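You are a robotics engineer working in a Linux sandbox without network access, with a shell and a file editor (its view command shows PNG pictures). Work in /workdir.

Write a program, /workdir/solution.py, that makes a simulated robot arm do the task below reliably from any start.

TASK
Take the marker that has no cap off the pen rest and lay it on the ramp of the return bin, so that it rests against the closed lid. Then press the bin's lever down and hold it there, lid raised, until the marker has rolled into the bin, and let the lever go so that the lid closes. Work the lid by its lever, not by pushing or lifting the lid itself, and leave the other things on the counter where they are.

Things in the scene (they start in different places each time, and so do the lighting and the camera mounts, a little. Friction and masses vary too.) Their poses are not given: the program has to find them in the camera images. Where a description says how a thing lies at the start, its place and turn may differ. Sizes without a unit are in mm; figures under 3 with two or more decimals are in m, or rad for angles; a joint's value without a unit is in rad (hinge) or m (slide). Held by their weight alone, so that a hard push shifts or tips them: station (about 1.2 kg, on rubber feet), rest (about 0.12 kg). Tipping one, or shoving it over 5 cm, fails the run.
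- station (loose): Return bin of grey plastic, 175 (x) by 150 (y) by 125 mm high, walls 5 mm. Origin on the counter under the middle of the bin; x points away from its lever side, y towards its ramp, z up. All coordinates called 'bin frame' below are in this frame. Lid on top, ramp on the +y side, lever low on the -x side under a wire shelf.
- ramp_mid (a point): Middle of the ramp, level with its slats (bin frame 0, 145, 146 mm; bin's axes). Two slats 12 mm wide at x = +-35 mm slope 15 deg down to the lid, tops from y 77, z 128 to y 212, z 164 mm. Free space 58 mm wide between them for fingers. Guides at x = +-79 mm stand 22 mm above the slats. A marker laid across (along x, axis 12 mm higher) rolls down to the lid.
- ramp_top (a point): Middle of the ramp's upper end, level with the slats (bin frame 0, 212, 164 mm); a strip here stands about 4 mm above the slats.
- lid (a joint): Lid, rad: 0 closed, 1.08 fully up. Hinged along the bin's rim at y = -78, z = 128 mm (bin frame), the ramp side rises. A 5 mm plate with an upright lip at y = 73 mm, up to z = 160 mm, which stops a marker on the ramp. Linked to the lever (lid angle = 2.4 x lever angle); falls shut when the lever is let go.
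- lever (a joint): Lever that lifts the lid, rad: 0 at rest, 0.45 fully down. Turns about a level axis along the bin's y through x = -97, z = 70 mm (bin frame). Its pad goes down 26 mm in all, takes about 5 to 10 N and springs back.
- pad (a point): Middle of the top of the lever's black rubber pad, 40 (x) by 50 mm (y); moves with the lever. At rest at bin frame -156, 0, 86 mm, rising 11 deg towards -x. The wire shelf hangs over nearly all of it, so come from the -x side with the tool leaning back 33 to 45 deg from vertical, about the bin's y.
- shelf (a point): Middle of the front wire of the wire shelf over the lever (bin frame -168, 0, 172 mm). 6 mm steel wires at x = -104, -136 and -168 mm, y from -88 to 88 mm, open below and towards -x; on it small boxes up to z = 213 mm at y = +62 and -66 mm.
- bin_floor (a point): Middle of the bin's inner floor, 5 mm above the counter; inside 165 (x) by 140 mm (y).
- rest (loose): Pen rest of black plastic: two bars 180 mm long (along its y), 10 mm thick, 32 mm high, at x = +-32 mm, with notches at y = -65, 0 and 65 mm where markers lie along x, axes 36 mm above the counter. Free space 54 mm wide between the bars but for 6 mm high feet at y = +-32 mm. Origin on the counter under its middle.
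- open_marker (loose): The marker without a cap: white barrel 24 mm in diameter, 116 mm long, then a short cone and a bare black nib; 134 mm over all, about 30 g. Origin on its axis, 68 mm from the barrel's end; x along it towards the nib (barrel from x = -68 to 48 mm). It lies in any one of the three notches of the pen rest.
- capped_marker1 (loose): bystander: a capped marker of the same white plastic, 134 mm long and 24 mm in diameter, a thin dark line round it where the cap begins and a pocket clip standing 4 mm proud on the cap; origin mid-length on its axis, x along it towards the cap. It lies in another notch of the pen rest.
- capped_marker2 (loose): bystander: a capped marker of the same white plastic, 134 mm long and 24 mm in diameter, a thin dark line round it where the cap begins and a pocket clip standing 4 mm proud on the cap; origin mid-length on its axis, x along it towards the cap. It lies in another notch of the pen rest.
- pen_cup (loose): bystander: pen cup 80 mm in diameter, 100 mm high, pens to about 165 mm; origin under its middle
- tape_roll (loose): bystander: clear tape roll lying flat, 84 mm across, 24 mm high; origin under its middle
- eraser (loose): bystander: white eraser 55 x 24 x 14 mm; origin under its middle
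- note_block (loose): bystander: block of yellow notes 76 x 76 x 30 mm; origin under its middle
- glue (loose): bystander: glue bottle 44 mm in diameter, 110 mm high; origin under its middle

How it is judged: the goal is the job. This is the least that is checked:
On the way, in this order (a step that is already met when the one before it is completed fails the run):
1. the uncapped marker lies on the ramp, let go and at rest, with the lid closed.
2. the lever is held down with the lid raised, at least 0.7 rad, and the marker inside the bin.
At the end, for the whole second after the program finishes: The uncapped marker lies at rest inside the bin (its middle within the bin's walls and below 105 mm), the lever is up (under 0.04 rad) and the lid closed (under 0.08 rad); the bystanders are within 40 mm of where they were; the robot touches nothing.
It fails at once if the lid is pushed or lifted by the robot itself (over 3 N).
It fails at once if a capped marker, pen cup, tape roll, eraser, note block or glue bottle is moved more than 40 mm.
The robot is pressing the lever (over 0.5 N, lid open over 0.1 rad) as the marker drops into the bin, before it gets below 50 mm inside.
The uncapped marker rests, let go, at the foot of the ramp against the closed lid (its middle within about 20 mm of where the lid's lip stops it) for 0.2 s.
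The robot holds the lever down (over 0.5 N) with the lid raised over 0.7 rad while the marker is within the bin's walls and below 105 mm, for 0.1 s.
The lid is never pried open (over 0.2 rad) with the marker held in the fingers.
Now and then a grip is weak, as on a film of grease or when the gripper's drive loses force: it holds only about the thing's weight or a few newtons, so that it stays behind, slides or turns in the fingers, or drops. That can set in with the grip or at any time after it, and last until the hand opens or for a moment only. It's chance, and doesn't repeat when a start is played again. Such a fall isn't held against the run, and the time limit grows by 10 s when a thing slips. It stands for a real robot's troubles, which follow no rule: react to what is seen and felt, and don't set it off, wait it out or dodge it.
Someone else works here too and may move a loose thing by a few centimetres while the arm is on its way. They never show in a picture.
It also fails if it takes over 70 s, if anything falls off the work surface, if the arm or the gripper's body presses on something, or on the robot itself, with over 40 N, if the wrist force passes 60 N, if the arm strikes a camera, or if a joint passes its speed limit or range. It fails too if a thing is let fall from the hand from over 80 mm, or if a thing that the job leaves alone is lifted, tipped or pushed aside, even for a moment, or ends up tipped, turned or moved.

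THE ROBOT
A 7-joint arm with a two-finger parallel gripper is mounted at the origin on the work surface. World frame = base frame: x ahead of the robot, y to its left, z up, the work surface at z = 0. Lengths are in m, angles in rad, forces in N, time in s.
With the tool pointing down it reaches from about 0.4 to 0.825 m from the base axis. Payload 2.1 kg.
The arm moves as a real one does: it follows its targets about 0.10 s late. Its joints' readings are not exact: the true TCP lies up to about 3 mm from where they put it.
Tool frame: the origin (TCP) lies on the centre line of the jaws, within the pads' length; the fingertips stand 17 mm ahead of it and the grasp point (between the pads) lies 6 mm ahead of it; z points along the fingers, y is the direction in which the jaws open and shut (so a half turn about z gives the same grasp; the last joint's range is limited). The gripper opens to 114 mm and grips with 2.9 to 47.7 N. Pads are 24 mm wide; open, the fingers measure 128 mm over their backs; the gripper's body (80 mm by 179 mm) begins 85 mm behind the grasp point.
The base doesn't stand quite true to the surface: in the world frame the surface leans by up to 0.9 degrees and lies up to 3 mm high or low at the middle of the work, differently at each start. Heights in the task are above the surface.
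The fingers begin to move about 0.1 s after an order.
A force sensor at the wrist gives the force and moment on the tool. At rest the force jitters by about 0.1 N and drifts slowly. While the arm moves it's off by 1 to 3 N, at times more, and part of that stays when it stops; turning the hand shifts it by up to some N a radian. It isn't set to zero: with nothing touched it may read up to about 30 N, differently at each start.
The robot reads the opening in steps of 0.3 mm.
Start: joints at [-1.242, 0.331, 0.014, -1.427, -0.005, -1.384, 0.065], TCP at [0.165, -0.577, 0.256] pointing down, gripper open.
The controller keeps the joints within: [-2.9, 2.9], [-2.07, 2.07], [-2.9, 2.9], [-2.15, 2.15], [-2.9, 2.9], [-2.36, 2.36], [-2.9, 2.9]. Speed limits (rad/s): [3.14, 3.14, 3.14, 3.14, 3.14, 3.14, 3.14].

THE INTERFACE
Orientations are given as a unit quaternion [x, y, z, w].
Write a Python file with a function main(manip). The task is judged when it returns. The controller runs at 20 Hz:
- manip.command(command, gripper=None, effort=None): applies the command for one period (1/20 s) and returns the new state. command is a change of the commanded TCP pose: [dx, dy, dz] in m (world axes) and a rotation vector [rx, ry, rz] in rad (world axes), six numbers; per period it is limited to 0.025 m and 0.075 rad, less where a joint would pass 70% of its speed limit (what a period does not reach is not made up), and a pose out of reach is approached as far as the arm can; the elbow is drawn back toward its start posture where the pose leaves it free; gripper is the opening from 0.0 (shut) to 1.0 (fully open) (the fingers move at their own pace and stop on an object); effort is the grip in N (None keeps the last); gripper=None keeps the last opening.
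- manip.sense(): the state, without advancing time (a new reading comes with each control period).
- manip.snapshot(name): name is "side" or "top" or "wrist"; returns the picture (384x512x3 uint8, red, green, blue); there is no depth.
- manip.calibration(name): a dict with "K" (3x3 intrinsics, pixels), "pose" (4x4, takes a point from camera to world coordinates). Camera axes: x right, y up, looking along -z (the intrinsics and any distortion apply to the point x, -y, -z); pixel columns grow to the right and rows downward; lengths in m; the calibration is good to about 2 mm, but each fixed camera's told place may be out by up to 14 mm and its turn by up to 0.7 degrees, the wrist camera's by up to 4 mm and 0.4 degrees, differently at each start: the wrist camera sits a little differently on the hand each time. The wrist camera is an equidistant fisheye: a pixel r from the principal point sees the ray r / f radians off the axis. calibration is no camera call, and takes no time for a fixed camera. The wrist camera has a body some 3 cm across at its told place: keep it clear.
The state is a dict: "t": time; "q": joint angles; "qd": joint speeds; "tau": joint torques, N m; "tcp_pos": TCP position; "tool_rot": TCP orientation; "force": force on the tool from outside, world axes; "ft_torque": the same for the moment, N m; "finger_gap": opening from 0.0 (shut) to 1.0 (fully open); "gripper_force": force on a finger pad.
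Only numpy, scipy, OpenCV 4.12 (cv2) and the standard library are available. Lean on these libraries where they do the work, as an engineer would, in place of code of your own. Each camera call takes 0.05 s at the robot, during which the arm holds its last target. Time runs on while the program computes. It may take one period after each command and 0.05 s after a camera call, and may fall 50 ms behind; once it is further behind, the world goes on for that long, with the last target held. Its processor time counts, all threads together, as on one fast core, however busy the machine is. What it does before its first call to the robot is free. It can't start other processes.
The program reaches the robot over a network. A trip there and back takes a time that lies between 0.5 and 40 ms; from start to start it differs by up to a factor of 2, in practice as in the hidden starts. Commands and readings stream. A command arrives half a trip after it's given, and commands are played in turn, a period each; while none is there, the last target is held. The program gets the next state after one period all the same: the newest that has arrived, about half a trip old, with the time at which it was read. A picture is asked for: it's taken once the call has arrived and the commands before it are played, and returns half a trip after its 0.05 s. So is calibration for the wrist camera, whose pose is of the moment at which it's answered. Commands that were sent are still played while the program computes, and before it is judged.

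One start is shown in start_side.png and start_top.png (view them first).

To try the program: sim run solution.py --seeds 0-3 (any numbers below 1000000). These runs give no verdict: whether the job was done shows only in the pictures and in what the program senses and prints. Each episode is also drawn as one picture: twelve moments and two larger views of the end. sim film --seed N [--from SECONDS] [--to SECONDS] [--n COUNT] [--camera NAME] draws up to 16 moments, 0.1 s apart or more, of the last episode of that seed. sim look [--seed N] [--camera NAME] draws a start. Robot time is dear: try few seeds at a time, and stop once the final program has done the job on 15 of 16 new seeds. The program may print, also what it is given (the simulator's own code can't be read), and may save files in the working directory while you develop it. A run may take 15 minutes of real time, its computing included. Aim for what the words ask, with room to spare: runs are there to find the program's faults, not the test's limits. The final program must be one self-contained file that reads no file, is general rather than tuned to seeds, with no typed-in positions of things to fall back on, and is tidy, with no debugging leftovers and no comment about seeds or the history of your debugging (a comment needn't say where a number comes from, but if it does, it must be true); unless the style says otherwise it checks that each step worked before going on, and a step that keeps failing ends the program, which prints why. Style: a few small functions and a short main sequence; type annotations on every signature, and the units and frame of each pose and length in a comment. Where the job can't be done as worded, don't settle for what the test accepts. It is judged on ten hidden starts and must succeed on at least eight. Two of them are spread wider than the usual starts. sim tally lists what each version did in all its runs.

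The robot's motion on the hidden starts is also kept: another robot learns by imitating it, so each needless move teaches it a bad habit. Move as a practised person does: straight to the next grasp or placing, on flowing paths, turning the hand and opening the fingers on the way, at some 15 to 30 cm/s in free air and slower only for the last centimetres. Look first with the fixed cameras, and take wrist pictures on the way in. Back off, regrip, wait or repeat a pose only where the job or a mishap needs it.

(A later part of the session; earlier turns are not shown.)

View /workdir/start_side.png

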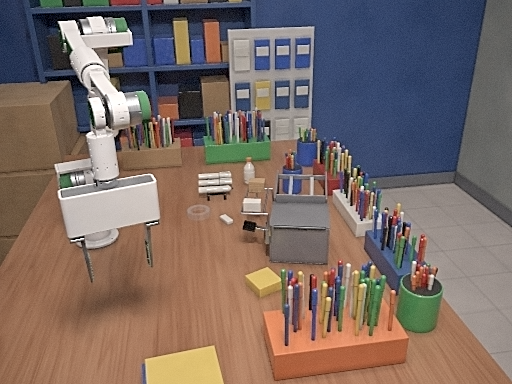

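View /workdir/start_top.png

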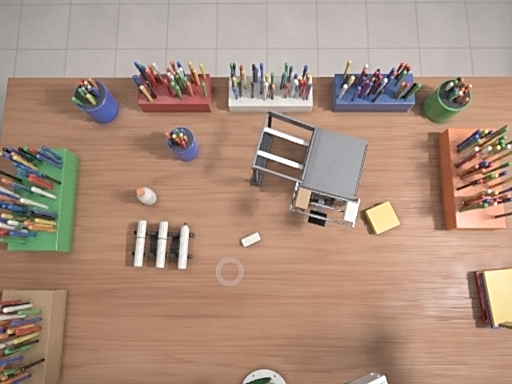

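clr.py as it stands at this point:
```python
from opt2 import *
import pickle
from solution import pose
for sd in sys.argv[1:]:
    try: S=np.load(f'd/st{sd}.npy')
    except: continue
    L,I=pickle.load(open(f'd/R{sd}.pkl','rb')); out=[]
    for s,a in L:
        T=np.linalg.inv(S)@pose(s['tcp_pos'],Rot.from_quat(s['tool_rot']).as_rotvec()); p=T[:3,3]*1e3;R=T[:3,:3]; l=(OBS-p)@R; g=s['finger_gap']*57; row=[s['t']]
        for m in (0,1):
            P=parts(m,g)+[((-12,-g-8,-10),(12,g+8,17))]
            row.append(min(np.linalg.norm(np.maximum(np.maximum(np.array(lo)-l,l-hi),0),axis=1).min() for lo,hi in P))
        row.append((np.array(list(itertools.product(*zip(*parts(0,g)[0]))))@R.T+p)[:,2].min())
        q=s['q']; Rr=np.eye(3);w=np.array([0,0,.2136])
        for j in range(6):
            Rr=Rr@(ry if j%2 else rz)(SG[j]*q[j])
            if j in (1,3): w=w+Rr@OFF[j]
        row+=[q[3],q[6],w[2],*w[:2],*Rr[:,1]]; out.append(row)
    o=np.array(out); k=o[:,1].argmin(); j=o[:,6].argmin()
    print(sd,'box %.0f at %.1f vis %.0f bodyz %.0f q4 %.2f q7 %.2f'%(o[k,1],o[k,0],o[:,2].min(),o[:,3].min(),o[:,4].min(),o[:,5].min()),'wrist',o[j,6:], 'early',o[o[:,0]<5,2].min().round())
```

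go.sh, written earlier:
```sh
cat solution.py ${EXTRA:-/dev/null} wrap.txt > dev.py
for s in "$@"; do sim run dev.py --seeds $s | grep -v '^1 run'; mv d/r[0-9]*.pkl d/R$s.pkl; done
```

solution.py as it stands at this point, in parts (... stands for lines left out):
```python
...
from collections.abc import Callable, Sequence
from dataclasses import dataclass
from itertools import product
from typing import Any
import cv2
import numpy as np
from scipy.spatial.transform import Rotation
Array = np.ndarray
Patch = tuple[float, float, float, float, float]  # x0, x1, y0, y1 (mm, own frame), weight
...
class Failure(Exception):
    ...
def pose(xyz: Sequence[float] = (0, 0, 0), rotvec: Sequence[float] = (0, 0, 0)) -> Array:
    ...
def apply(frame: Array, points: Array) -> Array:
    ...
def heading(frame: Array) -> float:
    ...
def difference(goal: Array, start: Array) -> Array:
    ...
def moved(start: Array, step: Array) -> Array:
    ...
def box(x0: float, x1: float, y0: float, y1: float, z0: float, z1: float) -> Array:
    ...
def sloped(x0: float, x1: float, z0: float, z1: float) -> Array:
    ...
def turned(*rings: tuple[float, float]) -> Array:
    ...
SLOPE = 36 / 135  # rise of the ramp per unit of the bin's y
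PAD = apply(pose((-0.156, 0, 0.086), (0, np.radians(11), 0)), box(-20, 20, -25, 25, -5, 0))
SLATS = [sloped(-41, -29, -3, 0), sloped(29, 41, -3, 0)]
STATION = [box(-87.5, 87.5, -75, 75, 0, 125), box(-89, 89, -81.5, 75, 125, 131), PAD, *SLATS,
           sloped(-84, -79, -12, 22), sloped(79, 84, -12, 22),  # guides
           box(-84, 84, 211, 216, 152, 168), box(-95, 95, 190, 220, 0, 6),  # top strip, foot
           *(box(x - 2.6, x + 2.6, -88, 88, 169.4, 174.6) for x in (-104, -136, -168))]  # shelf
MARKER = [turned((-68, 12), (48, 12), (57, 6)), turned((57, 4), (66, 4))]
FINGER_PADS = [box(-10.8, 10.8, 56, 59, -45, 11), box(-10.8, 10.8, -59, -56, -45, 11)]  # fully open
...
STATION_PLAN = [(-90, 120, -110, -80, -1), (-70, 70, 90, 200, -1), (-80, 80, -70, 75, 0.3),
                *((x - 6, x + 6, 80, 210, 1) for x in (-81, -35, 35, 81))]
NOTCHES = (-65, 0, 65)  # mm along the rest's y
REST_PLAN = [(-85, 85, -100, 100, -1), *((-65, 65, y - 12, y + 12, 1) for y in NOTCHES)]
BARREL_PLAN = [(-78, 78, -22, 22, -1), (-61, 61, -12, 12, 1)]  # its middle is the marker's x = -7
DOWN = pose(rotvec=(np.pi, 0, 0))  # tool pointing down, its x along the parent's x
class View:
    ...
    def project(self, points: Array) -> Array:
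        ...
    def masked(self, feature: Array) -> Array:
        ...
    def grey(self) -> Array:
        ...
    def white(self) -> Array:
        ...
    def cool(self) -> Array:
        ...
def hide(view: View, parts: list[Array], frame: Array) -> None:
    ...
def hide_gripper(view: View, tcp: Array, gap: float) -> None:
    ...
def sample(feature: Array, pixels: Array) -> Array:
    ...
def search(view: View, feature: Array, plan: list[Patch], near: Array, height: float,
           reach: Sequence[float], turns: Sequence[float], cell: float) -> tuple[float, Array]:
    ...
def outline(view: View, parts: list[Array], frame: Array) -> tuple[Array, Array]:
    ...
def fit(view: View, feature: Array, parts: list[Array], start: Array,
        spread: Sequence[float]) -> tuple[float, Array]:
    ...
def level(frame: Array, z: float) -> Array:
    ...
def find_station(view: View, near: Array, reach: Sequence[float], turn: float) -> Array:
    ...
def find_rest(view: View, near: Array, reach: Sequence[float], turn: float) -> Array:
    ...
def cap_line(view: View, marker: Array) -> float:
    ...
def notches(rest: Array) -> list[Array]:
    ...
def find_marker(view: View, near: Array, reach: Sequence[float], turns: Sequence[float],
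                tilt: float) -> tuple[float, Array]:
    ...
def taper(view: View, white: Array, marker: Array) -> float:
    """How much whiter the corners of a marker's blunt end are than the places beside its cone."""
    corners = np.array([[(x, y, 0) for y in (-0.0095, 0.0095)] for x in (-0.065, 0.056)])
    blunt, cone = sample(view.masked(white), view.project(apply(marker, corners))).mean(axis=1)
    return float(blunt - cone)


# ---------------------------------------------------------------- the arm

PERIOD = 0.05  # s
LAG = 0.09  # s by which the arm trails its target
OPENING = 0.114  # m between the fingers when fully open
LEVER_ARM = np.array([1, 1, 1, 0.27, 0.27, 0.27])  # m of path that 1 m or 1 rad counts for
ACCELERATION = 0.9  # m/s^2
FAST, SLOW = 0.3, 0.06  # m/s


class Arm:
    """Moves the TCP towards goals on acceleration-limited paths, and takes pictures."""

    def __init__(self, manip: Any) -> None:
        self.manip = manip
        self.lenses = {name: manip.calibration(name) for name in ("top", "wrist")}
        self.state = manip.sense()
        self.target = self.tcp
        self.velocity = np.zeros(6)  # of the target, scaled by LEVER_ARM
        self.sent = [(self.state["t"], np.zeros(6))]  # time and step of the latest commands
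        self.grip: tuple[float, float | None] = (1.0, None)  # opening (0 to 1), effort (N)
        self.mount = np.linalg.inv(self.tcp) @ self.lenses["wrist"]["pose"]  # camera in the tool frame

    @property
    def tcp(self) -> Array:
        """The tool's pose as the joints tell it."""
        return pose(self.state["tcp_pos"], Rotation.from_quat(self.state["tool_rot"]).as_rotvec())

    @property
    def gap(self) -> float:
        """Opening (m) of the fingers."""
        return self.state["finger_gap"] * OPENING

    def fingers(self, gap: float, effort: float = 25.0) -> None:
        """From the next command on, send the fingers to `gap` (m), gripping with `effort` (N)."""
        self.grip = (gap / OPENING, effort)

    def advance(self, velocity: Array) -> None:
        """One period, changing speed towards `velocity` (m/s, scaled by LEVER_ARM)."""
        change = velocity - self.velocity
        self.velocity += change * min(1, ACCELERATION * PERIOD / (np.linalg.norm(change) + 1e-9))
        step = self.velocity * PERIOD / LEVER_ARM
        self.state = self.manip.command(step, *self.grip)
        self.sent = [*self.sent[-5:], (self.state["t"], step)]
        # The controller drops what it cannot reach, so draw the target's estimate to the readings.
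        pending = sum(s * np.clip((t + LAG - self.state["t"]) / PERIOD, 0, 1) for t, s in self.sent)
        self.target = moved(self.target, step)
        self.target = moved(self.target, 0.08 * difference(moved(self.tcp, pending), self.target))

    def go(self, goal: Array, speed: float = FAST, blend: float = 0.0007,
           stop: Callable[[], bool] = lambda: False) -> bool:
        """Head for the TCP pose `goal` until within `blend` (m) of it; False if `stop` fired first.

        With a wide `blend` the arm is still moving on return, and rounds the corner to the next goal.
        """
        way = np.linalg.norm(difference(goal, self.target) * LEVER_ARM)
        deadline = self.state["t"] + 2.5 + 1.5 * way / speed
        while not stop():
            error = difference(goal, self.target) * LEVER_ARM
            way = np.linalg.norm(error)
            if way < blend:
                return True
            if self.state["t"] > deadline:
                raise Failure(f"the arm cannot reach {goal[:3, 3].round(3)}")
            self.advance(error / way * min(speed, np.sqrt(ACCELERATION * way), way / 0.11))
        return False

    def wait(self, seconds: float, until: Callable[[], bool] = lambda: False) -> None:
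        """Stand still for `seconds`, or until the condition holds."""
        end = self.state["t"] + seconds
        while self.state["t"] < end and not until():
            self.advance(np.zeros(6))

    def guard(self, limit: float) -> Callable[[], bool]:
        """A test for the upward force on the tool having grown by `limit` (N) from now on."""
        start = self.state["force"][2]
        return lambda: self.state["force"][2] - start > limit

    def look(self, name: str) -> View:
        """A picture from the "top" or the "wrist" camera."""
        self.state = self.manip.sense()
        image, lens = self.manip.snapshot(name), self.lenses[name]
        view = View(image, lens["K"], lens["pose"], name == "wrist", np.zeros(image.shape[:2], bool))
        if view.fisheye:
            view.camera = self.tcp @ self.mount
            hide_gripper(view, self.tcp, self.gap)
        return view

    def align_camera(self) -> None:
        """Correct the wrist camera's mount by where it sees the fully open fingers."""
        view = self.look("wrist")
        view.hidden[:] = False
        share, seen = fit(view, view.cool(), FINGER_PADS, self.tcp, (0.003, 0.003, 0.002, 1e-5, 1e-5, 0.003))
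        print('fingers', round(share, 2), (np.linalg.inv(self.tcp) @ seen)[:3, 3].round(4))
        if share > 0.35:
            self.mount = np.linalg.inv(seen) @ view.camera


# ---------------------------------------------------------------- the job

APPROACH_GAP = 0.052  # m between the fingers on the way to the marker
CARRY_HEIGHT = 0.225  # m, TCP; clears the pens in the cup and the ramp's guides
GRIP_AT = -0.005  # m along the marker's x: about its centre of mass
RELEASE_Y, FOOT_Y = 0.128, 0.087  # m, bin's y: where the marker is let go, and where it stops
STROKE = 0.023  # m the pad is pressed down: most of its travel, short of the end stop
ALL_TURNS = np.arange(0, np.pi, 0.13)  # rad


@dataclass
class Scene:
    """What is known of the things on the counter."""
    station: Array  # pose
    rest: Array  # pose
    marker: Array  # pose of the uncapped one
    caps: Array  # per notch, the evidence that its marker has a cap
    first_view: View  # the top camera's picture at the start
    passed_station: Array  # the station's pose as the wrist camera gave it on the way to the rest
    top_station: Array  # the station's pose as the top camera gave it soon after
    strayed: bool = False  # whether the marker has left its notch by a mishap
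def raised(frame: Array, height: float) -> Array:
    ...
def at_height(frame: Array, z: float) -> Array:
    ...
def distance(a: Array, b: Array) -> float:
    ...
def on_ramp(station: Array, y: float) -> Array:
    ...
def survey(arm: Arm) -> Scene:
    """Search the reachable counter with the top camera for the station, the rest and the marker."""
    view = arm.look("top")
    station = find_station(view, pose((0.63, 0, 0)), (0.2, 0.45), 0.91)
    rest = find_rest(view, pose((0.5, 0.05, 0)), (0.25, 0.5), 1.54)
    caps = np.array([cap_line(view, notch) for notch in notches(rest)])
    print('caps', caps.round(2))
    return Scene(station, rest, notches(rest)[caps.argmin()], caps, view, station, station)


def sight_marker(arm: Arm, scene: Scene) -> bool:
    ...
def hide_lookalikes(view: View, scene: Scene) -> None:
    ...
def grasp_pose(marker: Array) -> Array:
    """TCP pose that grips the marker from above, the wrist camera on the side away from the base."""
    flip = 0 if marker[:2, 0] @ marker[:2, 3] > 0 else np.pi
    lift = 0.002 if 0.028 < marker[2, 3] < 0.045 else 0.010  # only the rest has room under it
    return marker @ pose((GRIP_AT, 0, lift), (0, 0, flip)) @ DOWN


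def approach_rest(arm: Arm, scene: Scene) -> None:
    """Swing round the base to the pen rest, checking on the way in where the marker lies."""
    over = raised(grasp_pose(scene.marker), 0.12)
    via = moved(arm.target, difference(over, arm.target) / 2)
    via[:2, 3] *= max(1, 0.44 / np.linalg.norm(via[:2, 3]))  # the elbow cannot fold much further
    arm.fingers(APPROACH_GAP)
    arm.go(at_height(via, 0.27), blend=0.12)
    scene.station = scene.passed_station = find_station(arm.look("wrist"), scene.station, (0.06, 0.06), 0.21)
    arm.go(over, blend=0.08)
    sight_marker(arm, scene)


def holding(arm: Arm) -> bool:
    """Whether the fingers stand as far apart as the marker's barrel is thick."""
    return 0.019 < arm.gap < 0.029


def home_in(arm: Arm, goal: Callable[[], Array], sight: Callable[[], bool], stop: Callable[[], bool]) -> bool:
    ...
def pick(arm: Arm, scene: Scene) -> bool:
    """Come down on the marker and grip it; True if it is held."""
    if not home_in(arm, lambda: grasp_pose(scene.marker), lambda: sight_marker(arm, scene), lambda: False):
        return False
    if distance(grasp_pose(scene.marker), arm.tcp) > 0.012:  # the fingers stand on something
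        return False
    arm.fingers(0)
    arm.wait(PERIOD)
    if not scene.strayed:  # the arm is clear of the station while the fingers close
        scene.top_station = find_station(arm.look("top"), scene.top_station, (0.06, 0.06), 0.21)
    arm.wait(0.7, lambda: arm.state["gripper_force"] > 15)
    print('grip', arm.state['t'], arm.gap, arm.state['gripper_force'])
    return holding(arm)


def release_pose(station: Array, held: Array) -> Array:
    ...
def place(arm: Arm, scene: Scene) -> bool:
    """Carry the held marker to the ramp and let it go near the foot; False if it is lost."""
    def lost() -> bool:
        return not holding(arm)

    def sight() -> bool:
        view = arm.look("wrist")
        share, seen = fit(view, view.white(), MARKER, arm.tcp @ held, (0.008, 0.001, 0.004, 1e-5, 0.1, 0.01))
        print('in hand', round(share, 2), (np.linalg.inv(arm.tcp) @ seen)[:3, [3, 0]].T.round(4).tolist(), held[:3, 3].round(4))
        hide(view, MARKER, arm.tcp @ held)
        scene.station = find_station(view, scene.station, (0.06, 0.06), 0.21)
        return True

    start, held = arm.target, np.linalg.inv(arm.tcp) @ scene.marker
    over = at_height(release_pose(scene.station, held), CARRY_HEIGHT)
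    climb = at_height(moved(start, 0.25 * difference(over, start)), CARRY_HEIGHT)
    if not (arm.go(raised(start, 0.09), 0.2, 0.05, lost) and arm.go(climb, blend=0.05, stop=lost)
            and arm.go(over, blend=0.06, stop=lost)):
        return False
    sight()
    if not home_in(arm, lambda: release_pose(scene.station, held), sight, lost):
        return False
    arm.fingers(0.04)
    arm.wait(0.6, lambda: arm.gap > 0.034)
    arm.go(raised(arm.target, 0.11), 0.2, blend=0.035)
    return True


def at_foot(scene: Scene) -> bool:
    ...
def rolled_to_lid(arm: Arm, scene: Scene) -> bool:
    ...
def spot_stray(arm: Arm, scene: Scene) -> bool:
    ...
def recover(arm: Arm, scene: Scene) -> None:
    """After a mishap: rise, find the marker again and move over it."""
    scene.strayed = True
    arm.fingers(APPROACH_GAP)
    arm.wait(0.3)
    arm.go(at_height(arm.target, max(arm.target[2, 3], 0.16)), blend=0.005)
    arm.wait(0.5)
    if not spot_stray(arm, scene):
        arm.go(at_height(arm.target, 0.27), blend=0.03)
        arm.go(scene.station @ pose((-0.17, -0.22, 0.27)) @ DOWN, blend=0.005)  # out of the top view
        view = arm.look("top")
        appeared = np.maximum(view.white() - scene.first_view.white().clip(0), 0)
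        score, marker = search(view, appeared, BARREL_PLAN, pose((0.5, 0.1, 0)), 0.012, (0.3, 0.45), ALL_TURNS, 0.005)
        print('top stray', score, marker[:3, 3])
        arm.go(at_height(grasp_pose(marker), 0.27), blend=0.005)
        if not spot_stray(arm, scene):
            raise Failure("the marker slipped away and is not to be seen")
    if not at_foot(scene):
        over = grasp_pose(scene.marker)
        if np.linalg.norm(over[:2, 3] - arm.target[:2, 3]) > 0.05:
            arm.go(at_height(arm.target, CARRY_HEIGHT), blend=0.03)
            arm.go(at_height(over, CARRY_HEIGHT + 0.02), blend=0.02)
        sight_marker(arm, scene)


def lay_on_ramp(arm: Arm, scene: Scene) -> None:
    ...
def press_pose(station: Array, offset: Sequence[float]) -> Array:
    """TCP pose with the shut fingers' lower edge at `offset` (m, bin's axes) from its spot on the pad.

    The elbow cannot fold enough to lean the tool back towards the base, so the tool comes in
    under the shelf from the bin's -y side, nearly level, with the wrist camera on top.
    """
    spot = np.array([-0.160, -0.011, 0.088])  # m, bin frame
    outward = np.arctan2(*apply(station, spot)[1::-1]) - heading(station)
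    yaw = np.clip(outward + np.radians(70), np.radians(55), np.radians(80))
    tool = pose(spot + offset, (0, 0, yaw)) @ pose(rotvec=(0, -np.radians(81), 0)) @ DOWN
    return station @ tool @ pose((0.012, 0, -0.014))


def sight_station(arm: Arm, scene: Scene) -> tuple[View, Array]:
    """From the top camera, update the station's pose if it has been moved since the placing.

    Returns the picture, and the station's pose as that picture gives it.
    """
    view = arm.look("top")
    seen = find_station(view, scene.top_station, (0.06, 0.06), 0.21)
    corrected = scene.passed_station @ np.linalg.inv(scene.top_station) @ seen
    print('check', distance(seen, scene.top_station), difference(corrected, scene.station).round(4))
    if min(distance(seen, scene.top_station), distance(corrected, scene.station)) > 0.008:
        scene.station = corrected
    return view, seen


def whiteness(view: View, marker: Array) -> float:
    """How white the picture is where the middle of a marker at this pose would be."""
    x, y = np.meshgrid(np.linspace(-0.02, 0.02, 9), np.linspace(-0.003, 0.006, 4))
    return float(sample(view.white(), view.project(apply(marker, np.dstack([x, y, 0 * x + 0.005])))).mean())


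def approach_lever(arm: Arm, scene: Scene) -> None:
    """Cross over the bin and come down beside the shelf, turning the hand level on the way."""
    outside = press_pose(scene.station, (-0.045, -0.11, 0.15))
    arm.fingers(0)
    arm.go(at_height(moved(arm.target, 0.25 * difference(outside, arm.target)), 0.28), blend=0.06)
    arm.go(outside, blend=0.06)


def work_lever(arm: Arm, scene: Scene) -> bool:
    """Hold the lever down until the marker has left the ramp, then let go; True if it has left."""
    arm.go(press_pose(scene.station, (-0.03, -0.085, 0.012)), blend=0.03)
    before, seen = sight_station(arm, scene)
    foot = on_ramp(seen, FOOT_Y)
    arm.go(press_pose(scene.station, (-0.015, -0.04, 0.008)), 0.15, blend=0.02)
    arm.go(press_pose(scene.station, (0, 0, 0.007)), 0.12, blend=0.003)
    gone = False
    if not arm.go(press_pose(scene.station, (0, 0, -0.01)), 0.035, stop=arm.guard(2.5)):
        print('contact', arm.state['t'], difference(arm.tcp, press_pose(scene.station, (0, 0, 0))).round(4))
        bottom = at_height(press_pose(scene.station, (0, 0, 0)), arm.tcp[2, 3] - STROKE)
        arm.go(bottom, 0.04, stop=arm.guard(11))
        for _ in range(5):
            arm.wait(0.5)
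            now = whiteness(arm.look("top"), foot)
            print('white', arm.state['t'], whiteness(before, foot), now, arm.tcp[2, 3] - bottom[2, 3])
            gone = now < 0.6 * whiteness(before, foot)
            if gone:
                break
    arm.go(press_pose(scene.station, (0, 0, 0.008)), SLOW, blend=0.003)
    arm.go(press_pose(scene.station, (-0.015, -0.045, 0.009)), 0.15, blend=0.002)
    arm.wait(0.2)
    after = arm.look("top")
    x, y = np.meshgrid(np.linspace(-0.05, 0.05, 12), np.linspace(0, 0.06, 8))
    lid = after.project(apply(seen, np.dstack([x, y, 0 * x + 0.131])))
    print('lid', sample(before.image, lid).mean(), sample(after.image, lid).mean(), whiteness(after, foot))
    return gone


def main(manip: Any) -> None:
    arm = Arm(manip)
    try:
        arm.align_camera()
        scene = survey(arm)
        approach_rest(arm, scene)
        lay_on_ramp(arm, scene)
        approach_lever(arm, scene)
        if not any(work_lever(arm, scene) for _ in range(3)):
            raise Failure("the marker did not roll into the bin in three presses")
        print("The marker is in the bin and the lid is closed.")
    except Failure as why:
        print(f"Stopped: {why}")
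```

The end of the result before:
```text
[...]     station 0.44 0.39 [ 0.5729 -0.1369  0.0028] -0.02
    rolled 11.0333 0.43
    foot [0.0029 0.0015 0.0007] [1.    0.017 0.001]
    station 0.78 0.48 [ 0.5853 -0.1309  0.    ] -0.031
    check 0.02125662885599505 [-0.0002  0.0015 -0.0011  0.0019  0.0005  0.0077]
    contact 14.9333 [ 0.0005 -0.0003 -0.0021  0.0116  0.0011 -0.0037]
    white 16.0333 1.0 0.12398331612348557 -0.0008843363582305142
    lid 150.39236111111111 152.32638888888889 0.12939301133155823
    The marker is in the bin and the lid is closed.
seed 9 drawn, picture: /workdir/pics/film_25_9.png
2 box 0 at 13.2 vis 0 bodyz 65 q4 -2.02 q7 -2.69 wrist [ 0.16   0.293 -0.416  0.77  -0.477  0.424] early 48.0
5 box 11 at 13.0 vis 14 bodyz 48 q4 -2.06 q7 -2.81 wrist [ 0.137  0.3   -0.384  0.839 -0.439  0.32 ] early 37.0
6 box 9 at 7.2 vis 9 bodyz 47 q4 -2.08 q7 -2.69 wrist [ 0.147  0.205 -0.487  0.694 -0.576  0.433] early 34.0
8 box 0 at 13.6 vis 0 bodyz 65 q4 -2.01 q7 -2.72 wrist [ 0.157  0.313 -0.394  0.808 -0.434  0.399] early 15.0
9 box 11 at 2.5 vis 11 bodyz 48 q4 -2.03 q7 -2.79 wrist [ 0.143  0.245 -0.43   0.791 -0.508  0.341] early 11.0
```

```bash
cd /workdir; python3 - <<'E'
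import pickle,numpy as np
np.set_printoptions(precision=3,suppress=True)
for s,t,o in ((2,7.9,(.6364,-.1607)),(8,8.6,(.643,-.0605)),(9,8.6,(.592,-.126)),(3,6.7,(.666,-.151))):
    L,I=pickle.load(open(f'd/R{s}.pkl','rb')); T=np.array([l[0]['t'] for l in L]); P=np.array([l[0]['tcp_pos'] for l in L])
    p=np.array([np.interp(t,T,P[:,k]) for k in range(3)])-[*o,0]; print(s,p,np.linalg.norm(p))
for s in (1,4,5,6):
    L,I=pickle.load(open(f'd/R{s}.pkl','rb')); T=np.array([l[0]['t'] for l in L]); P=np.array([l[0]['tcp_pos'] for l in L]); S=np.array([l[1][0][:3] for l in L]); k=(T>1.5)&(T<12)
    out=[]
    for lag in np.arange(.06,.14,.01):
        E=np.array([P[i]-(S[:i+1]*(1-np.clip((T[:i+1]+lag-T[i])/.05,0,1))[:,None]).sum(0) for i in range(len(T))]); out.append(E[k].std(0).sum()*1e3)
        if abs(lag-.09)<1e-6: E9=E
    print(s,np.array(out))
print(np.c_[T,(E9-E9[0])*1e3][10:260:5].round(1).T)
E
```

```text
2 [0.028 0.122 0.174] 0.21407701676504648
8 [-0.004  0.125  0.168] 0.20934216416469087
9 [-0.003  0.125  0.172] 0.2126540324318024
3 [-0.057  0.207  0.22 ] 0.3074822097809458
1 [12.914 10.037  7.51   5.768  5.534  6.978  9.432 12.298 15.339]
4 [12.937  9.952  7.317  5.468  5.197  6.821  9.462 12.473 15.635]
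5 [12.74   9.629  6.824  4.837  4.76   6.647  9.464 12.587 15.832]
6 [12.479  9.484  6.822  4.948  4.903  6.795  9.591 12.674 15.873]
[[ 0.8  1.   1.3  1.5  1.8  2.1  2.3  2.6  2.8  3.1  3.3  3.6  3.9  4.1
   4.4  4.7  5.   5.3  5.5  5.8  6.   6.3  6.5  6.8  7.   7.3  7.6  7.8
   8.1  8.4  8.7  8.9  9.2  9.5  9.7 10.  10.2 10.5 10.7 11.  11.2 11.5
  11.7 12.  12.3 12.5 12.8 13.  13.3 13.5]
 [-0.7 -0.2 -0.6 -0.8 -6.8 -1.3 -2.2 -1.8 -2.1 -3.5 -6.1 -5.4 -3.2 -3.1
  -1.1 -1.6 -2.  -3.2 -3.1 -3.5 -3.7 -2.2 -2.9 -2.6 -2.  -1.4  0.7 -0.6
  -0.9 -1.3 -1.6 -1.8 -4.  -2.6  0.4 -2.  -3.7 -3.8 -3.2 -4.8 -5.2 -4.7
  -4.4 -2.8 -2.9 -2.1 -2.3 -1.6 -2.  -3.4]
 [-1.1 -0.6 -0.8 -1.2 -5.3 -1.1 -2.6 -2.  -1.4 -1.8 -3.6 -5.2 -4.4 -1.5
  -2.3 -2.3 -2.2 -3.4 -2.9  0.8  2.2  0.4  2.7  2.5  2.8  3.2  4.8 -1.6
  -1.2 -0.7 -1.9 -2.2 -1.8 -1.9 -0.2 -0.2 -2.4 -1.8 -3.4 -1.8 -2.5 -2.8
  -4.4 -3.3 -2.4 -2.1 -2.1 -2.3 -3.2 -2.9]
 [ 3.5  3.9  4.1  4.2  3.9  4.5  4.6  4.6  5.6  4.2  3.5  4.2  4.1  5.2
   4.7  4.7  4.5  3.8  3.   3.2  3.3  3.1  4.7  5.3  5.3  5.3  4.8  5.4
   5.3  4.6  4.6  3.8  1.7  3.9  5.7  6.6  6.1  6.9  6.2  3.4  3.1  2.7
   4.1  3.8  3.   3.7  4.2  5.4  8.1  8.7]]
```

```bash
cd /workdir; python3 - <<'E'
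s=open('solution.py').read()
def rep(a,b,new):
    global s
    i=s.index(a); j=s.index(b,i); s=s[:i]+new+s[j:]
s=s.replace("LAG = 0.09 ","LAG = 0.095 ").replace("CARRY_HEIGHT = 0.225","CARRY_HEIGHT = 0.24").replace("CARRY_HEIGHT + 0.02","CARRY_HEIGHT")
rep("    passed_station: Array","    strayed","")
s=s.replace("caps, view, station, station)","caps, view)")
rep("def approach_rest","def holding",'''def approach_rest(arm: Arm, scene: Scene) -> None:
    """Pass over the shelf to the pen rest, checking on the way in where the marker lies."""
    over = raised(grasp_pose(scene.marker), 0.12)
    via = moved(arm.target, 0.65 * difference(over, arm.target))
    via[:3, 3] = apply(scene.station, np.array([-0.19, 0.12, 0.27]))
    arm.fingers(APPROACH_GAP)
    arm.go(via, blend=0.08)
    arm.go(over, blend=0.08)
    sight_marker(arm, scene)


''')
rep("    arm.wait(PERIOD)\n","    arm.wait(0.7","")
rep("    def guard(","    def look(",'''    def guard(self, limit: float) -> Callable[[], bool]:
        """A test for the tool being pushed up by `limit` (N) more than now, or harder from any side."""
        start = self.state["force"]

        def fired() -> bool:
            push = self.state["force"] - start
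            return max(push[2], np.linalg.norm(push) - 4) > limit
        return fired

''')
rep("def sight_station","def whiteness","")
s=s.replace('''    yaw = np.clip(outward + np.radians(70), np.radians(55), np.radians(80))
    tool = pose(spot + offset, (0, 0, yaw)) @ pose(rotvec=(0, -np.radians(81), 0)) @ DOWN
''','''    yaw = np.clip(outward + np.radians(74), np.radians(55), np.radians(80))
    tool = pose(spot + offset, (0, 0, yaw)) @ pose(rotvec=(0, -np.radians(81), 0)) @ DOWN
    tool = tool @ pose(rotvec=(0, 0, np.radians(4)))  # keeps the last joint off its limit
''')
rep("def whiteness","def approach_lever",'''def patch(view: View, feature: Array, frame: Array, half_x: float, half_y: float) -> float:
    """Mean of `feature` over a rectangle (half sizes in m) about the origin of `frame`."""
    x, y = np.meshgrid(np.linspace(-half_x, half_x, 10), np.linspace(-half_y, half_y, 6))
    return float(sample(feature, view.project(apply(frame, np.dstack([x, y, 0 * x])))).mean())


def watch_station(arm: Arm, scene: Scene) -> tuple[View, bool]:
    """A top picture, and whether the station has been moved since the last; its pose follows."""
    view, last = arm.look("top"), scene.seen_from_top
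    scene.seen_from_top = find_station(view, scene.station if last is None else last, (0.07, 0.07), 0.21)
    shifted = last is not None and distance(scene.seen_from_top, last) > 0.006
    if shifted:
        scene.station = scene.station @ np.linalg.inv(last) @ scene.seen_from_top
    return view, shifted


''')
s=s.replace('''    strayed: bool''','''    seen_from_top: Array | None = None  # the station's pose with the top camera's error in it
    strayed: bool''')
rep("def work_lever","def main",'''def hold_lever(arm: Arm, scene: Scene, before: View) -> bool:
    """From just over the pad, press it and hold it down; True once the marker has left the ramp."""
    def marker_seen(view: View) -> float:
        return patch(view, view.white(), raised(on_ramp(scene.seen_from_top, FOOT_Y), 0.005), 0.02, 0.004)

    if arm.go(press_pose(scene.station, (0, 0, -0.01)), 0.035, stop=arm.guard(2.5)):
        return False  # no touch where the pad should be
    print('contact', arm.state['t'], difference(arm.tcp, press_pose(scene.station, (0, 0, 0))).round(4))
    bottom = at_height(press_pose(scene.station, (0, 0, 0)), arm.tcp[2, 3] - STROKE)
    arm.go(bottom, 0.04, stop=arm.guard(11))
    for _ in range(5):
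        arm.wait(0.5)
        now = marker_seen(arm.look("top"))
        print('white', arm.state['t'], marker_seen(before), now, arm.tcp[2, 3] - bottom[2, 3])
        if now < 0.6 * marker_seen(before):
            return True
    return False


def work_lever(arm: Arm, scene: Scene) -> None:
    """Reach in under the shelf, let the marker into the bin, and check that the lid has closed."""
    arm.go(press_pose(scene.station, (-0.03, -0.085, 0.012)), blend=0.03)
    watch_station(arm, scene)
    for _ in range(4):
        bumped = arm.guard(6)
        reached = (arm.go(press_pose(scene.station, (-0.015, -0.04, 0.008)), 0.15, 0.02, bumped)
                   and arm.go(press_pose(scene.station, (0, 0, 0.007)), 0.12, 0.003, bumped))
        before, shifted = watch_station(arm, scene)
        rolled_in = reached and not shifted and hold_lever(arm, scene, before)
        arm.go(at_height(arm.target, press_pose(scene.station, (0, 0, 0.008))[2, 3]), SLOW, blend=0.003)
        arm.go(press_pose(scene.station, (-0.015, -0.045, 0.009)), 0.15, blend=0.002)
        after, _ = watch_station(arm, scene)
        if rolled_in:
            lid = scene.seen_from_top @ pose((0, 0.025, 0.131))
            shades = [patch(view, view.image, lid, 0.05, 0.025) for view in (before, after)]
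            print('lid', shades)
            if shades[1] < 0.75 * shades[0]:  # the bin is dark inside
                raise Failure("the lid has not closed")
            return
    raise Failure("the marker did not roll into the bin in four tries at the lever")


''')
rep("        if not any(work_lever",'        print("The marker','        work_lever(arm, scene)\n')
open('solution.py','w').write(s)
w=open('wrap.txt').read(); w=w[:w.index('_ss =')]+'''_ss = watch_station
def watch_station(arm, scene):
    r=_ss(arm, scene); np.save('d/st.npy', scene.station); return r
'''; open('wrap.txt','w').write(w)
E
bash go.sh 7 8 10 11 12 13 14 15 | grep -v "^    rest\|in hand\|drawn"; python3 clr.py 7 8 10 11 12 13 14 15
```

```text
seed 7: ran (16.75 s, 0.12 s of it while the program computed)
  peaks (forces smoothed over 0.04 s; joint_speed as a share of its limit): {'wrist_N': 7.57, 'joint_speed': 0.59}
  printed:
    fingers 0.71 [ 0.0001 -0.0011 -0.0007]
    station 0.79 0.42 [ 0.6673 -0.13    0.    ] -0.221
    caps [0.01 0.24 0.27]
    marker 3.4583 0.75 [0.4696 0.2624 0.0356] 0.216 -0.0 [0.01 0.83 0.82]
    marker 4.2083 0.8 [0.4701 0.2607 0.0387] 0.214 -0.003 [0.02 1.53 1.42]
    down 4.8083 False [-0.0003 -0.0019  0.001  -0.0025  0.002  -0.0002]
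    marker 4.8083 0.74 [0.4707 0.2607 0.0384] 0.212 -0.001 [0.03 2.18 2.01]
    grip 5.2583 0.02354701426809935 24.992239773273468
    station 0.69 0.43 [ 0.6672 -0.1271  0.0034] -0.21
    station 0.55 0.48 [ 0.6667 -0.127   0.0043] -0.208
    down 8.1167 False [-0.0006 -0.0021  0.0016 -0.0013  0.0018 -0.004 ]
    station 0.55 0.43 [ 0.6668 -0.1268  0.0033] -0.209
    rolled 8.9167 0.58
    foot [-0.0154 -0.0005  0.0019] [-1.    -0.005  0.001]
    station 0.7 0.35 [ 0.6673 -0.1304  0.    ] -0.22
    station 0.69 0.35 [ 0.6673 -0.1303  0.    ] -0.221
    contact 12.9667 [ 0.0007  0.0002 -0.0045  0.0093  0.0049 -0.0015]
    white 14.1167 1.0 0.2535249888896942 0.0004504667638678683
    station 0.79 0.42 [ 0.6679 -0.1298  0.    ] -0.217
    lid [168.4777777777778, 169.20555555555555]
    The marker is in the bin and the lid is closed.
seed 8: ran (18.47 s)
  peaks (forces smoothed over 0.04 s; joint_speed as a share of its limit): {'wrist_N': 9.61, 'joint_speed': 0.62}; upsets: ['station was moved 16 mm at 8.4 s']
  printed:
    fingers 0.77 [-0.0007 -0.0013 -0.0008]
    station 0.86 0.49 [ 0.6458 -0.0692  0.    ] -0.029
    caps [0.26 0.15 0.01]
    marker 3.7 0.78 [0.4846 0.4127 0.0364] -0.043 0.002 [0.92 0.78 0.02]
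    marker 4.4583 0.76 [0.485  0.4138 0.0364] -0.043 0.002 [1.48 1.33 0.04]
    down 5.1083 False [0.0001 0.0004 0.0024 0.0012 0.0005 0.0018]
    marker 5.1083 0.71 [0.4851 0.4139 0.0375] -0.042 -0.0 [2.07 1.8  0.05]
    grip 5.5583 0.02354701426809935 24.998092353343964
    station 0.76 0.43 [ 0.6434 -0.0606  0.0032] -0.02
    station 0.58 0.47 [ 0.6428 -0.0609  0.0019] -0.021
    down 8.5083 False [-0.0001 -0.0017  0.0013 -0.0009  0.0012 -0.0056]
    station 0.59 0.44 [ 0.6519 -0.0474  0.002 ] -0.02
    station 0.59 0.45 [ 0.6519 -0.0476  0.0021] -0.021
    down 10.0167 False [-0.     -0.0009  0.0016 -0.0001  0.0009 -0.002 ]
    station 0.52 0.42 [ 0.6519 -0.0474  0.0021] -0.02
    rolled 10.8167 0.35
    foot [0.0007 0.0014 0.0017] [ 1.    0.01 -0.  ]
    station 0.78 0.41 [ 0.6547 -0.0574  0.    ] -0.03
    station 0.78 0.36 [ 0.6549 -0.0576  0.    ] -0.029
    contact 14.8667 [ 0.0004 -0.0011 -0.0029  0.0114  0.0027 -0.0037]
    white 15.9667 0.9998044371604919 0.0989263504743576 -0.0016213581968459734
    station 0.88 0.46 [ 0.6552 -0.0566  0.    ] -0.026
    lid [167.76111111111112, 172.23333333333332]
    The marker is in the bin and the lid is closed.
seed 10: ran (16.02 s)
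  peaks (forces smoothed over 0.04 s; joint_speed as a share of its limit): {'wrist_N': 8.57, 'joint_speed': 0.56}
  printed:
    fingers 0.8 [-0.002  -0.0024  0.0013]
    station 0.87 0.52 [ 0.6323 -0.2821 -0.    ] -0.257
    caps [0.01 0.19 0.18]
    marker 3.05 0.69 [0.4374 0.123  0.0359] 0.217 0.0 [0.02 0.76 0.79]
    marker 3.8083 0.66 [0.4364 0.1232 0.0389] 0.222 -0.001 [0.06 1.38 1.41]
    down 4.4083 False [ 0.0002 -0.0017  0.0009 -0.0013  0.0019 -0.0025]
    marker 4.4083 0.67 [0.4366 0.1232 0.0386] 0.219 -0.0 [0.07 2.03 2.1 ]
    grip 4.8583 0.02354701426809935 24.99720811843872
    station 0.76 0.5 [ 0.6376 -0.2815  0.0008] -0.24
    station 0.57 0.49 [ 0.6373 -0.282   0.0008] -0.241
    down 7.7583 False [-0.0001  0.0005  0.002   0.0001  0.0006  0.0003]
    station 0.55 0.46 [ 0.6372 -0.2821  0.0007] -0.24
    rolled 8.5583 0.43
    foot [0.0008 0.0004 0.0002] [1.   0.02 0.  ]
    station 0.84 0.48 [ 0.6325 -0.282  -0.    ] -0.256
    station 0.83 0.46 [ 0.6331 -0.2824  0.    ] -0.251
    contact 12.4667 [ 0.0009 -0.0006 -0.0012  0.0124 -0.0005 -0.0023]
    white 13.5667 1.0 0.2168285995721817 -0.0007299737530578887
    station 0.87 0.51 [ 0.6324 -0.2822 -0.    ] -0.257
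    lid [135.84444444444443, 135.74444444444444]
    The marker is in the bin and the lid is closed.
seed 11: ran (16.87 s, 0.06 s of it while the program computed)
  peaks (forces smoothed over 0.04 s; joint_speed as a share of its limit): {'wrist_N': 7.97, 'joint_speed': 0.61}
  printed:
    fingers 0.75 [-0.0026  0.0014  0.0007]
    station 0.84 0.55 [ 0.5802 -0.1763  0.    ] -0.289
    caps [0.2  0.01 0.18]
    marker 3.4083 0.76 [0.4008 0.3204 0.0338] -0.179 0.004 [0.73 0.02 0.65]
    marker 4.2083 0.77 [0.4009 0.3198 0.0309] -0.172 0.003 [1.29 0.04 1.21]
    down 4.8667 False [ 0.0002  0.0004  0.0019 -0.0006  0.0012  0.0014]
    marker 4.8667 0.75 [0.401  0.32   0.0317] -0.175 -0.002 [1.76 0.06 1.82]
    grip 5.3167 0.02354701426809935 24.999486207962036
    station 0.81 0.37 [ 0.5962 -0.1775  0.0025] -0.286
    station 0.58 0.54 [ 5.945e-01 -1.767e-01 -1.000e-04] -0.282
    down 8.4667 False [-0.0005 -0.0014  0.0019 -0.0002  0.002  -0.0039]
    station 0.51 0.49 [ 5.946e-01 -1.761e-01  5.000e-04] -0.28
    rolled 9.2667 0.5
    foot [0.001  0.0006 0.0022] [ 1.     0.022 -0.001]
    station 0.78 0.49 [ 0.5803 -0.176   0.    ] -0.287
    station 0.8 0.45 [ 0.5807 -0.1765  0.    ] -0.283
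    contact 13.2667 [ 0.0001 -0.0005 -0.0034  0.0047 -0.0007 -0.0021]
    white 14.4167 0.99616938829422 -0.019845085218548775 -0.0005683482024762126
    station 0.87 0.53 [ 0.5804 -0.1763  0.    ] -0.286
    lid [131.72222222222223, 134.23888888888888]
    The marker is in the bin and the lid is closed.
seed 12: ran (16.44 s, 0.07 s of it while the program computed)
  peaks (forces smoothed over 0.04 s; joint_speed as a share of its limit): {'wrist_N': 8.82, 'joint_speed': 0.61}
  printed:
    fingers 0.66 [ 0.0015 -0.0004 -0.0015]
    station 0.81 0.51 [ 0.6463 -0.1028  0.    ] -0.242
    caps [0.01 0.2  0.24]
    marker 3.275 0.67 [0.4477 0.2278 0.0361] -0.191 0.001 [0.01 0.77 0.79]
    marker 4.0333 0.79 [0.4469 0.2288 0.0355] -0.184 0.002 [0.03 1.55 1.53]
    down 4.6833 False [-0.0002  0.0003  0.0021 -0.0004  0.0015  0.0014]
    marker 4.6833 0.72 [0.4472 0.2285 0.0371] -0.183 0.001 [0.06 2.3  2.32]
    grip 5.1333 0.02354701426809935 24.999783039093018
    station 0.76 0.47 [ 0.6464 -0.108   0.0066] -0.23
    station 0.56 0.47 [ 0.6459 -0.1085  0.006 ] -0.229
    down 7.8833 False [-0.0002 -0.0028  0.0011 -0.0011  0.0009 -0.0069]
    station 0.45 0.44 [ 0.6459 -0.1085  0.0059] -0.228
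    rolled 8.6833 0.55
    foot [0.0009 0.002  0.0002] [ 1.    -0.004  0.001]
    station 0.72 0.41 [ 0.6462 -0.103   0.    ] -0.24
    station 0.71 0.39 [ 0.6463 -0.1035  0.    ] -0.239
    contact 12.7917 [ 0.0002 -0.0007 -0.0048  0.0065  0.0025 -0.0026]
    white 13.9417 0.9992176294326782 -0.0028696826193481684 -0.0011030189579471633
    station 0.82 0.47 [ 0.6462 -0.1028  0.    ] -0.241
    lid [137.22222222222223, 142.75]
    The marker is in the bin and the lid is closed.
seed 13: ran (18.02 s, 0.2 s of it while the program computed)
  peaks (forces smoothed over 0.04 s; joint_speed as a share of its limit): {'wrist_N': 9.56, 'joint_speed': 0.61}; upsets: ['station was moved 32 mm at 7.7 s']
  printed:
    fingers 0.52 [ 0.0001  0.0019 -0.0011]
    station 0.82 0.46 [ 0.6731 -0.07    0.    ] -0.216
    caps [0.14 0.02 0.16]
    marker 3.8167 0.77 [0.4089 0.3887 0.036 ] 2.889 -0.001 [0.74 0.03 0.68]
    marker 4.575 0.68 [0.4225 0.3841 0.0378] -0.246 0.001 [1.26 0.05 1.28]
    down 5.175 False [-0.0003 -0.0002  0.0015 -0.0011  0.0034  0.0007]
    marker 5.175 0.69 [0.4238 0.384  0.0391] -0.244 -0.0 [1.72 0.06 1.86]
    grip 5.625 0.02354701426809935 24.99980717897415
    station 0.71 0.45 [ 0.6603 -0.0772  0.0033] -0.202
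    station 0.53 0.42 [ 0.6428 -0.1048  0.0027] -0.201
    station 0.56 0.44 [ 0.6425 -0.1049  0.0026] -0.202
    down 9.375 False [ 0.      0.0003  0.002   0.0001  0.0008 -0.0001]
    station 0.44 0.4 [ 0.6426 -0.1047  0.0025] -0.202
    rolled 10.175 0.52
    foot [0.0005 0.0015 0.001 ] [ 1.     0.007 -0.   ]
    station 0.74 0.41 [ 0.6557 -0.0975  0.    ] -0.214
    station 0.73 0.41 [ 0.6557 -0.0976  0.    ] -0.212
    contact 14.2833 [ 0.0003 -0.001  -0.0034  0.0115  0.004  -0.0042]
    white 15.4333 1.0 0.16873162984848022 -0.00025558113548217187
    station 0.84 0.47 [ 0.6564 -0.0965  0.    ] -0.21
    lid [149.30555555555554, 149.17222222222222]
    The marker is in the bin and the lid is closed.
seed 14: ran (16.36 s, 0.18 s of it while the program computed)
  peaks (forces smoothed over 0.04 s; joint_speed as a share of its limit): {'wrist_N': 8.3, 'joint_speed': 0.54}
  printed:
    fingers 0.56 [-0.0014  0.0008 -0.0001]
    station 0.68 0.44 [ 0.5918 -0.2506  0.    ] 0.011
    caps [0.01 0.23 0.27]
    marker 3.1917 0.76 [0.4024 0.157  0.0344] 0.154 0.0 [0.02 0.76 0.9 ]
    marker 3.9417 0.76 [0.402  0.1563 0.034 ] 0.151 0.001 [0.04 1.41 1.59]
    down 4.5917 False [-0.0007  0.0014  0.0019  0.0001  0.0007  0.0046]
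    marker 4.5917 0.66 [0.402  0.1563 0.0358] 0.15 0.0 [0.07 2.11 2.26]
    grip 5.0417 0.02354701426809935 24.997781217098236
    station 0.63 0.4 [ 0.5918 -0.2599  0.0045] 0.01
    station 0.53 0.41 [ 0.5915 -0.2615  0.0043] 0.011
    down 7.9 False [-0.0005 -0.0004  0.0013  0.0003  0.0014 -0.0035]
    station 0.44 0.43 [ 0.5916 -0.2617  0.0044] 0.013
    rolled 8.7 0.7
    foot [-0.0008  0.0013 -0.0009] [1.    0.001 0.001]
    station 0.65 0.43 [ 0.5918 -0.2506  0.    ] 0.012
    station 0.65 0.42 [ 0.5917 -0.2506  0.    ] 0.011
    contact 12.7 [ 0.0009 -0.0006 -0.0045  0.0087 -0.0007 -0.0022]
    white 13.85 1.0 0.24826623499393463 -0.001184861019130748
    station 0.67 0.43 [ 0.5917 -0.2507  0.    ] 0.011
    lid [179.57777777777778, 180.82222222222222]
    The marker is in the bin and the lid is closed.
seed 15: ran (17.32 s, 0.09 s of it while the program computed)
  peaks (forces smoothed over 0.04 s; joint_speed as a share of its limit): {'wrist_N': 9.01, 'joint_speed': 0.65}
  printed:
    fingers 0.51 [ 0.0007 -0.0037 -0.0015]
    station 0.71 0.46 [ 0.6417 -0.0366  0.    ] -0.287
    caps [0.02 0.16 0.23]
    marker 3.6 0.8 [0.4237 0.3072 0.0376] 3.071 -0.0 [0.03 0.58 0.62]
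    marker 4.35 0.77 [0.4399 0.3036 0.0368] -0.054 0.002 [0.06 1.23 1.28]
    marker 4.85 0.76 [0.4396 0.303  0.0359] -0.054 0.001 [0.09 1.86 1.93]
    down 5.5 False [-0.0007 -0.0006  0.001  -0.002   0.0026  0.0008]
    marker 5.5 0.67 [0.44   0.303  0.0372] -0.054 -0.001 [0.1  2.52 2.57]
    grip 5.95 0.02354701426809935 24.99981164932251
    station 0.67 0.29 [ 6.411e-01 -4.100e-02 -3.000e-04] -0.285
    station 0.54 0.43 [ 0.6403 -0.0401 -0.0013] -0.279
    down 8.7583 False [-0.0004 -0.001   0.0012 -0.0007  0.0016 -0.0036]
    station 0.43 0.38 [ 6.403e-01 -4.010e-02  2.000e-04] -0.278
    rolled 9.5583 0.67
    foot [-0.0002  0.0006  0.0011] [1.    0.008 0.001]
    station 0.63 0.4 [ 0.642  -0.0371  0.    ] -0.284
    station 0.61 0.39 [ 0.6424 -0.037   0.    ] -0.282
    contact 13.6667 [-0.0008  0.0005 -0.0039  0.0136  0.0048 -0.0015]
    white 14.8167 0.9999478459358215 0.2991284132003784 -2.322717209905789e-05
    station 0.7 0.45 [ 0.6422 -0.0366  0.    ] -0.283
    lid [169.92777777777778, 170.48333333333332]
    The marker is in the bin and the lid is closed.
7 box 9 at 12.5 vis 18 bodyz 41 q4 -1.92 q7 -2.54 wrist [ 0.145  0.383 -0.41   0.797 -0.329  0.506] early 42.0
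8 box 9 at 14.4 vis 18 bodyz 41 q4 -1.93 q7 -2.58 wrist [ 0.146  0.396 -0.371  0.843 -0.264  0.469] early 39.0
10 box 12 at 12.1 vis 20 bodyz 43 q4 -2.11 q7 -2.49 wrist [ 0.148  0.274 -0.512  0.661 -0.515  0.546] early 50.0
11 box 10 at 12.9 vis 17 bodyz 41 q4 -2.00 q7 -2.66 wrist [ 0.142  0.281 -0.434  0.795 -0.456  0.399] early 46.0
12 box 8 at 12.3 vis 16 bodyz 39 q4 -2.01 q7 -2.58 wrist [ 0.147  0.374 -0.393  0.826 -0.311  0.471] early 37.0
13 box 8 at 13.8 vis 17 bodyz 42 q4 -1.93 q7 -2.59 wrist [ 0.145  0.369 -0.393  0.829 -0.319  0.46 ] early 35.0
14 box 16 at 12.3 vis 21 bodyz 39 q4 -2.14 q7 -2.45 wrist [ 0.151  0.272 -0.562  0.718 -0.371  0.589] early 47.0
15 box 10 at 13.2 vis 16 bodyz 41 q4 -2.02 q7 -2.73 wrist [ 0.136  0.37  -0.318  0.872 -0.363  0.328] early 40.0
```

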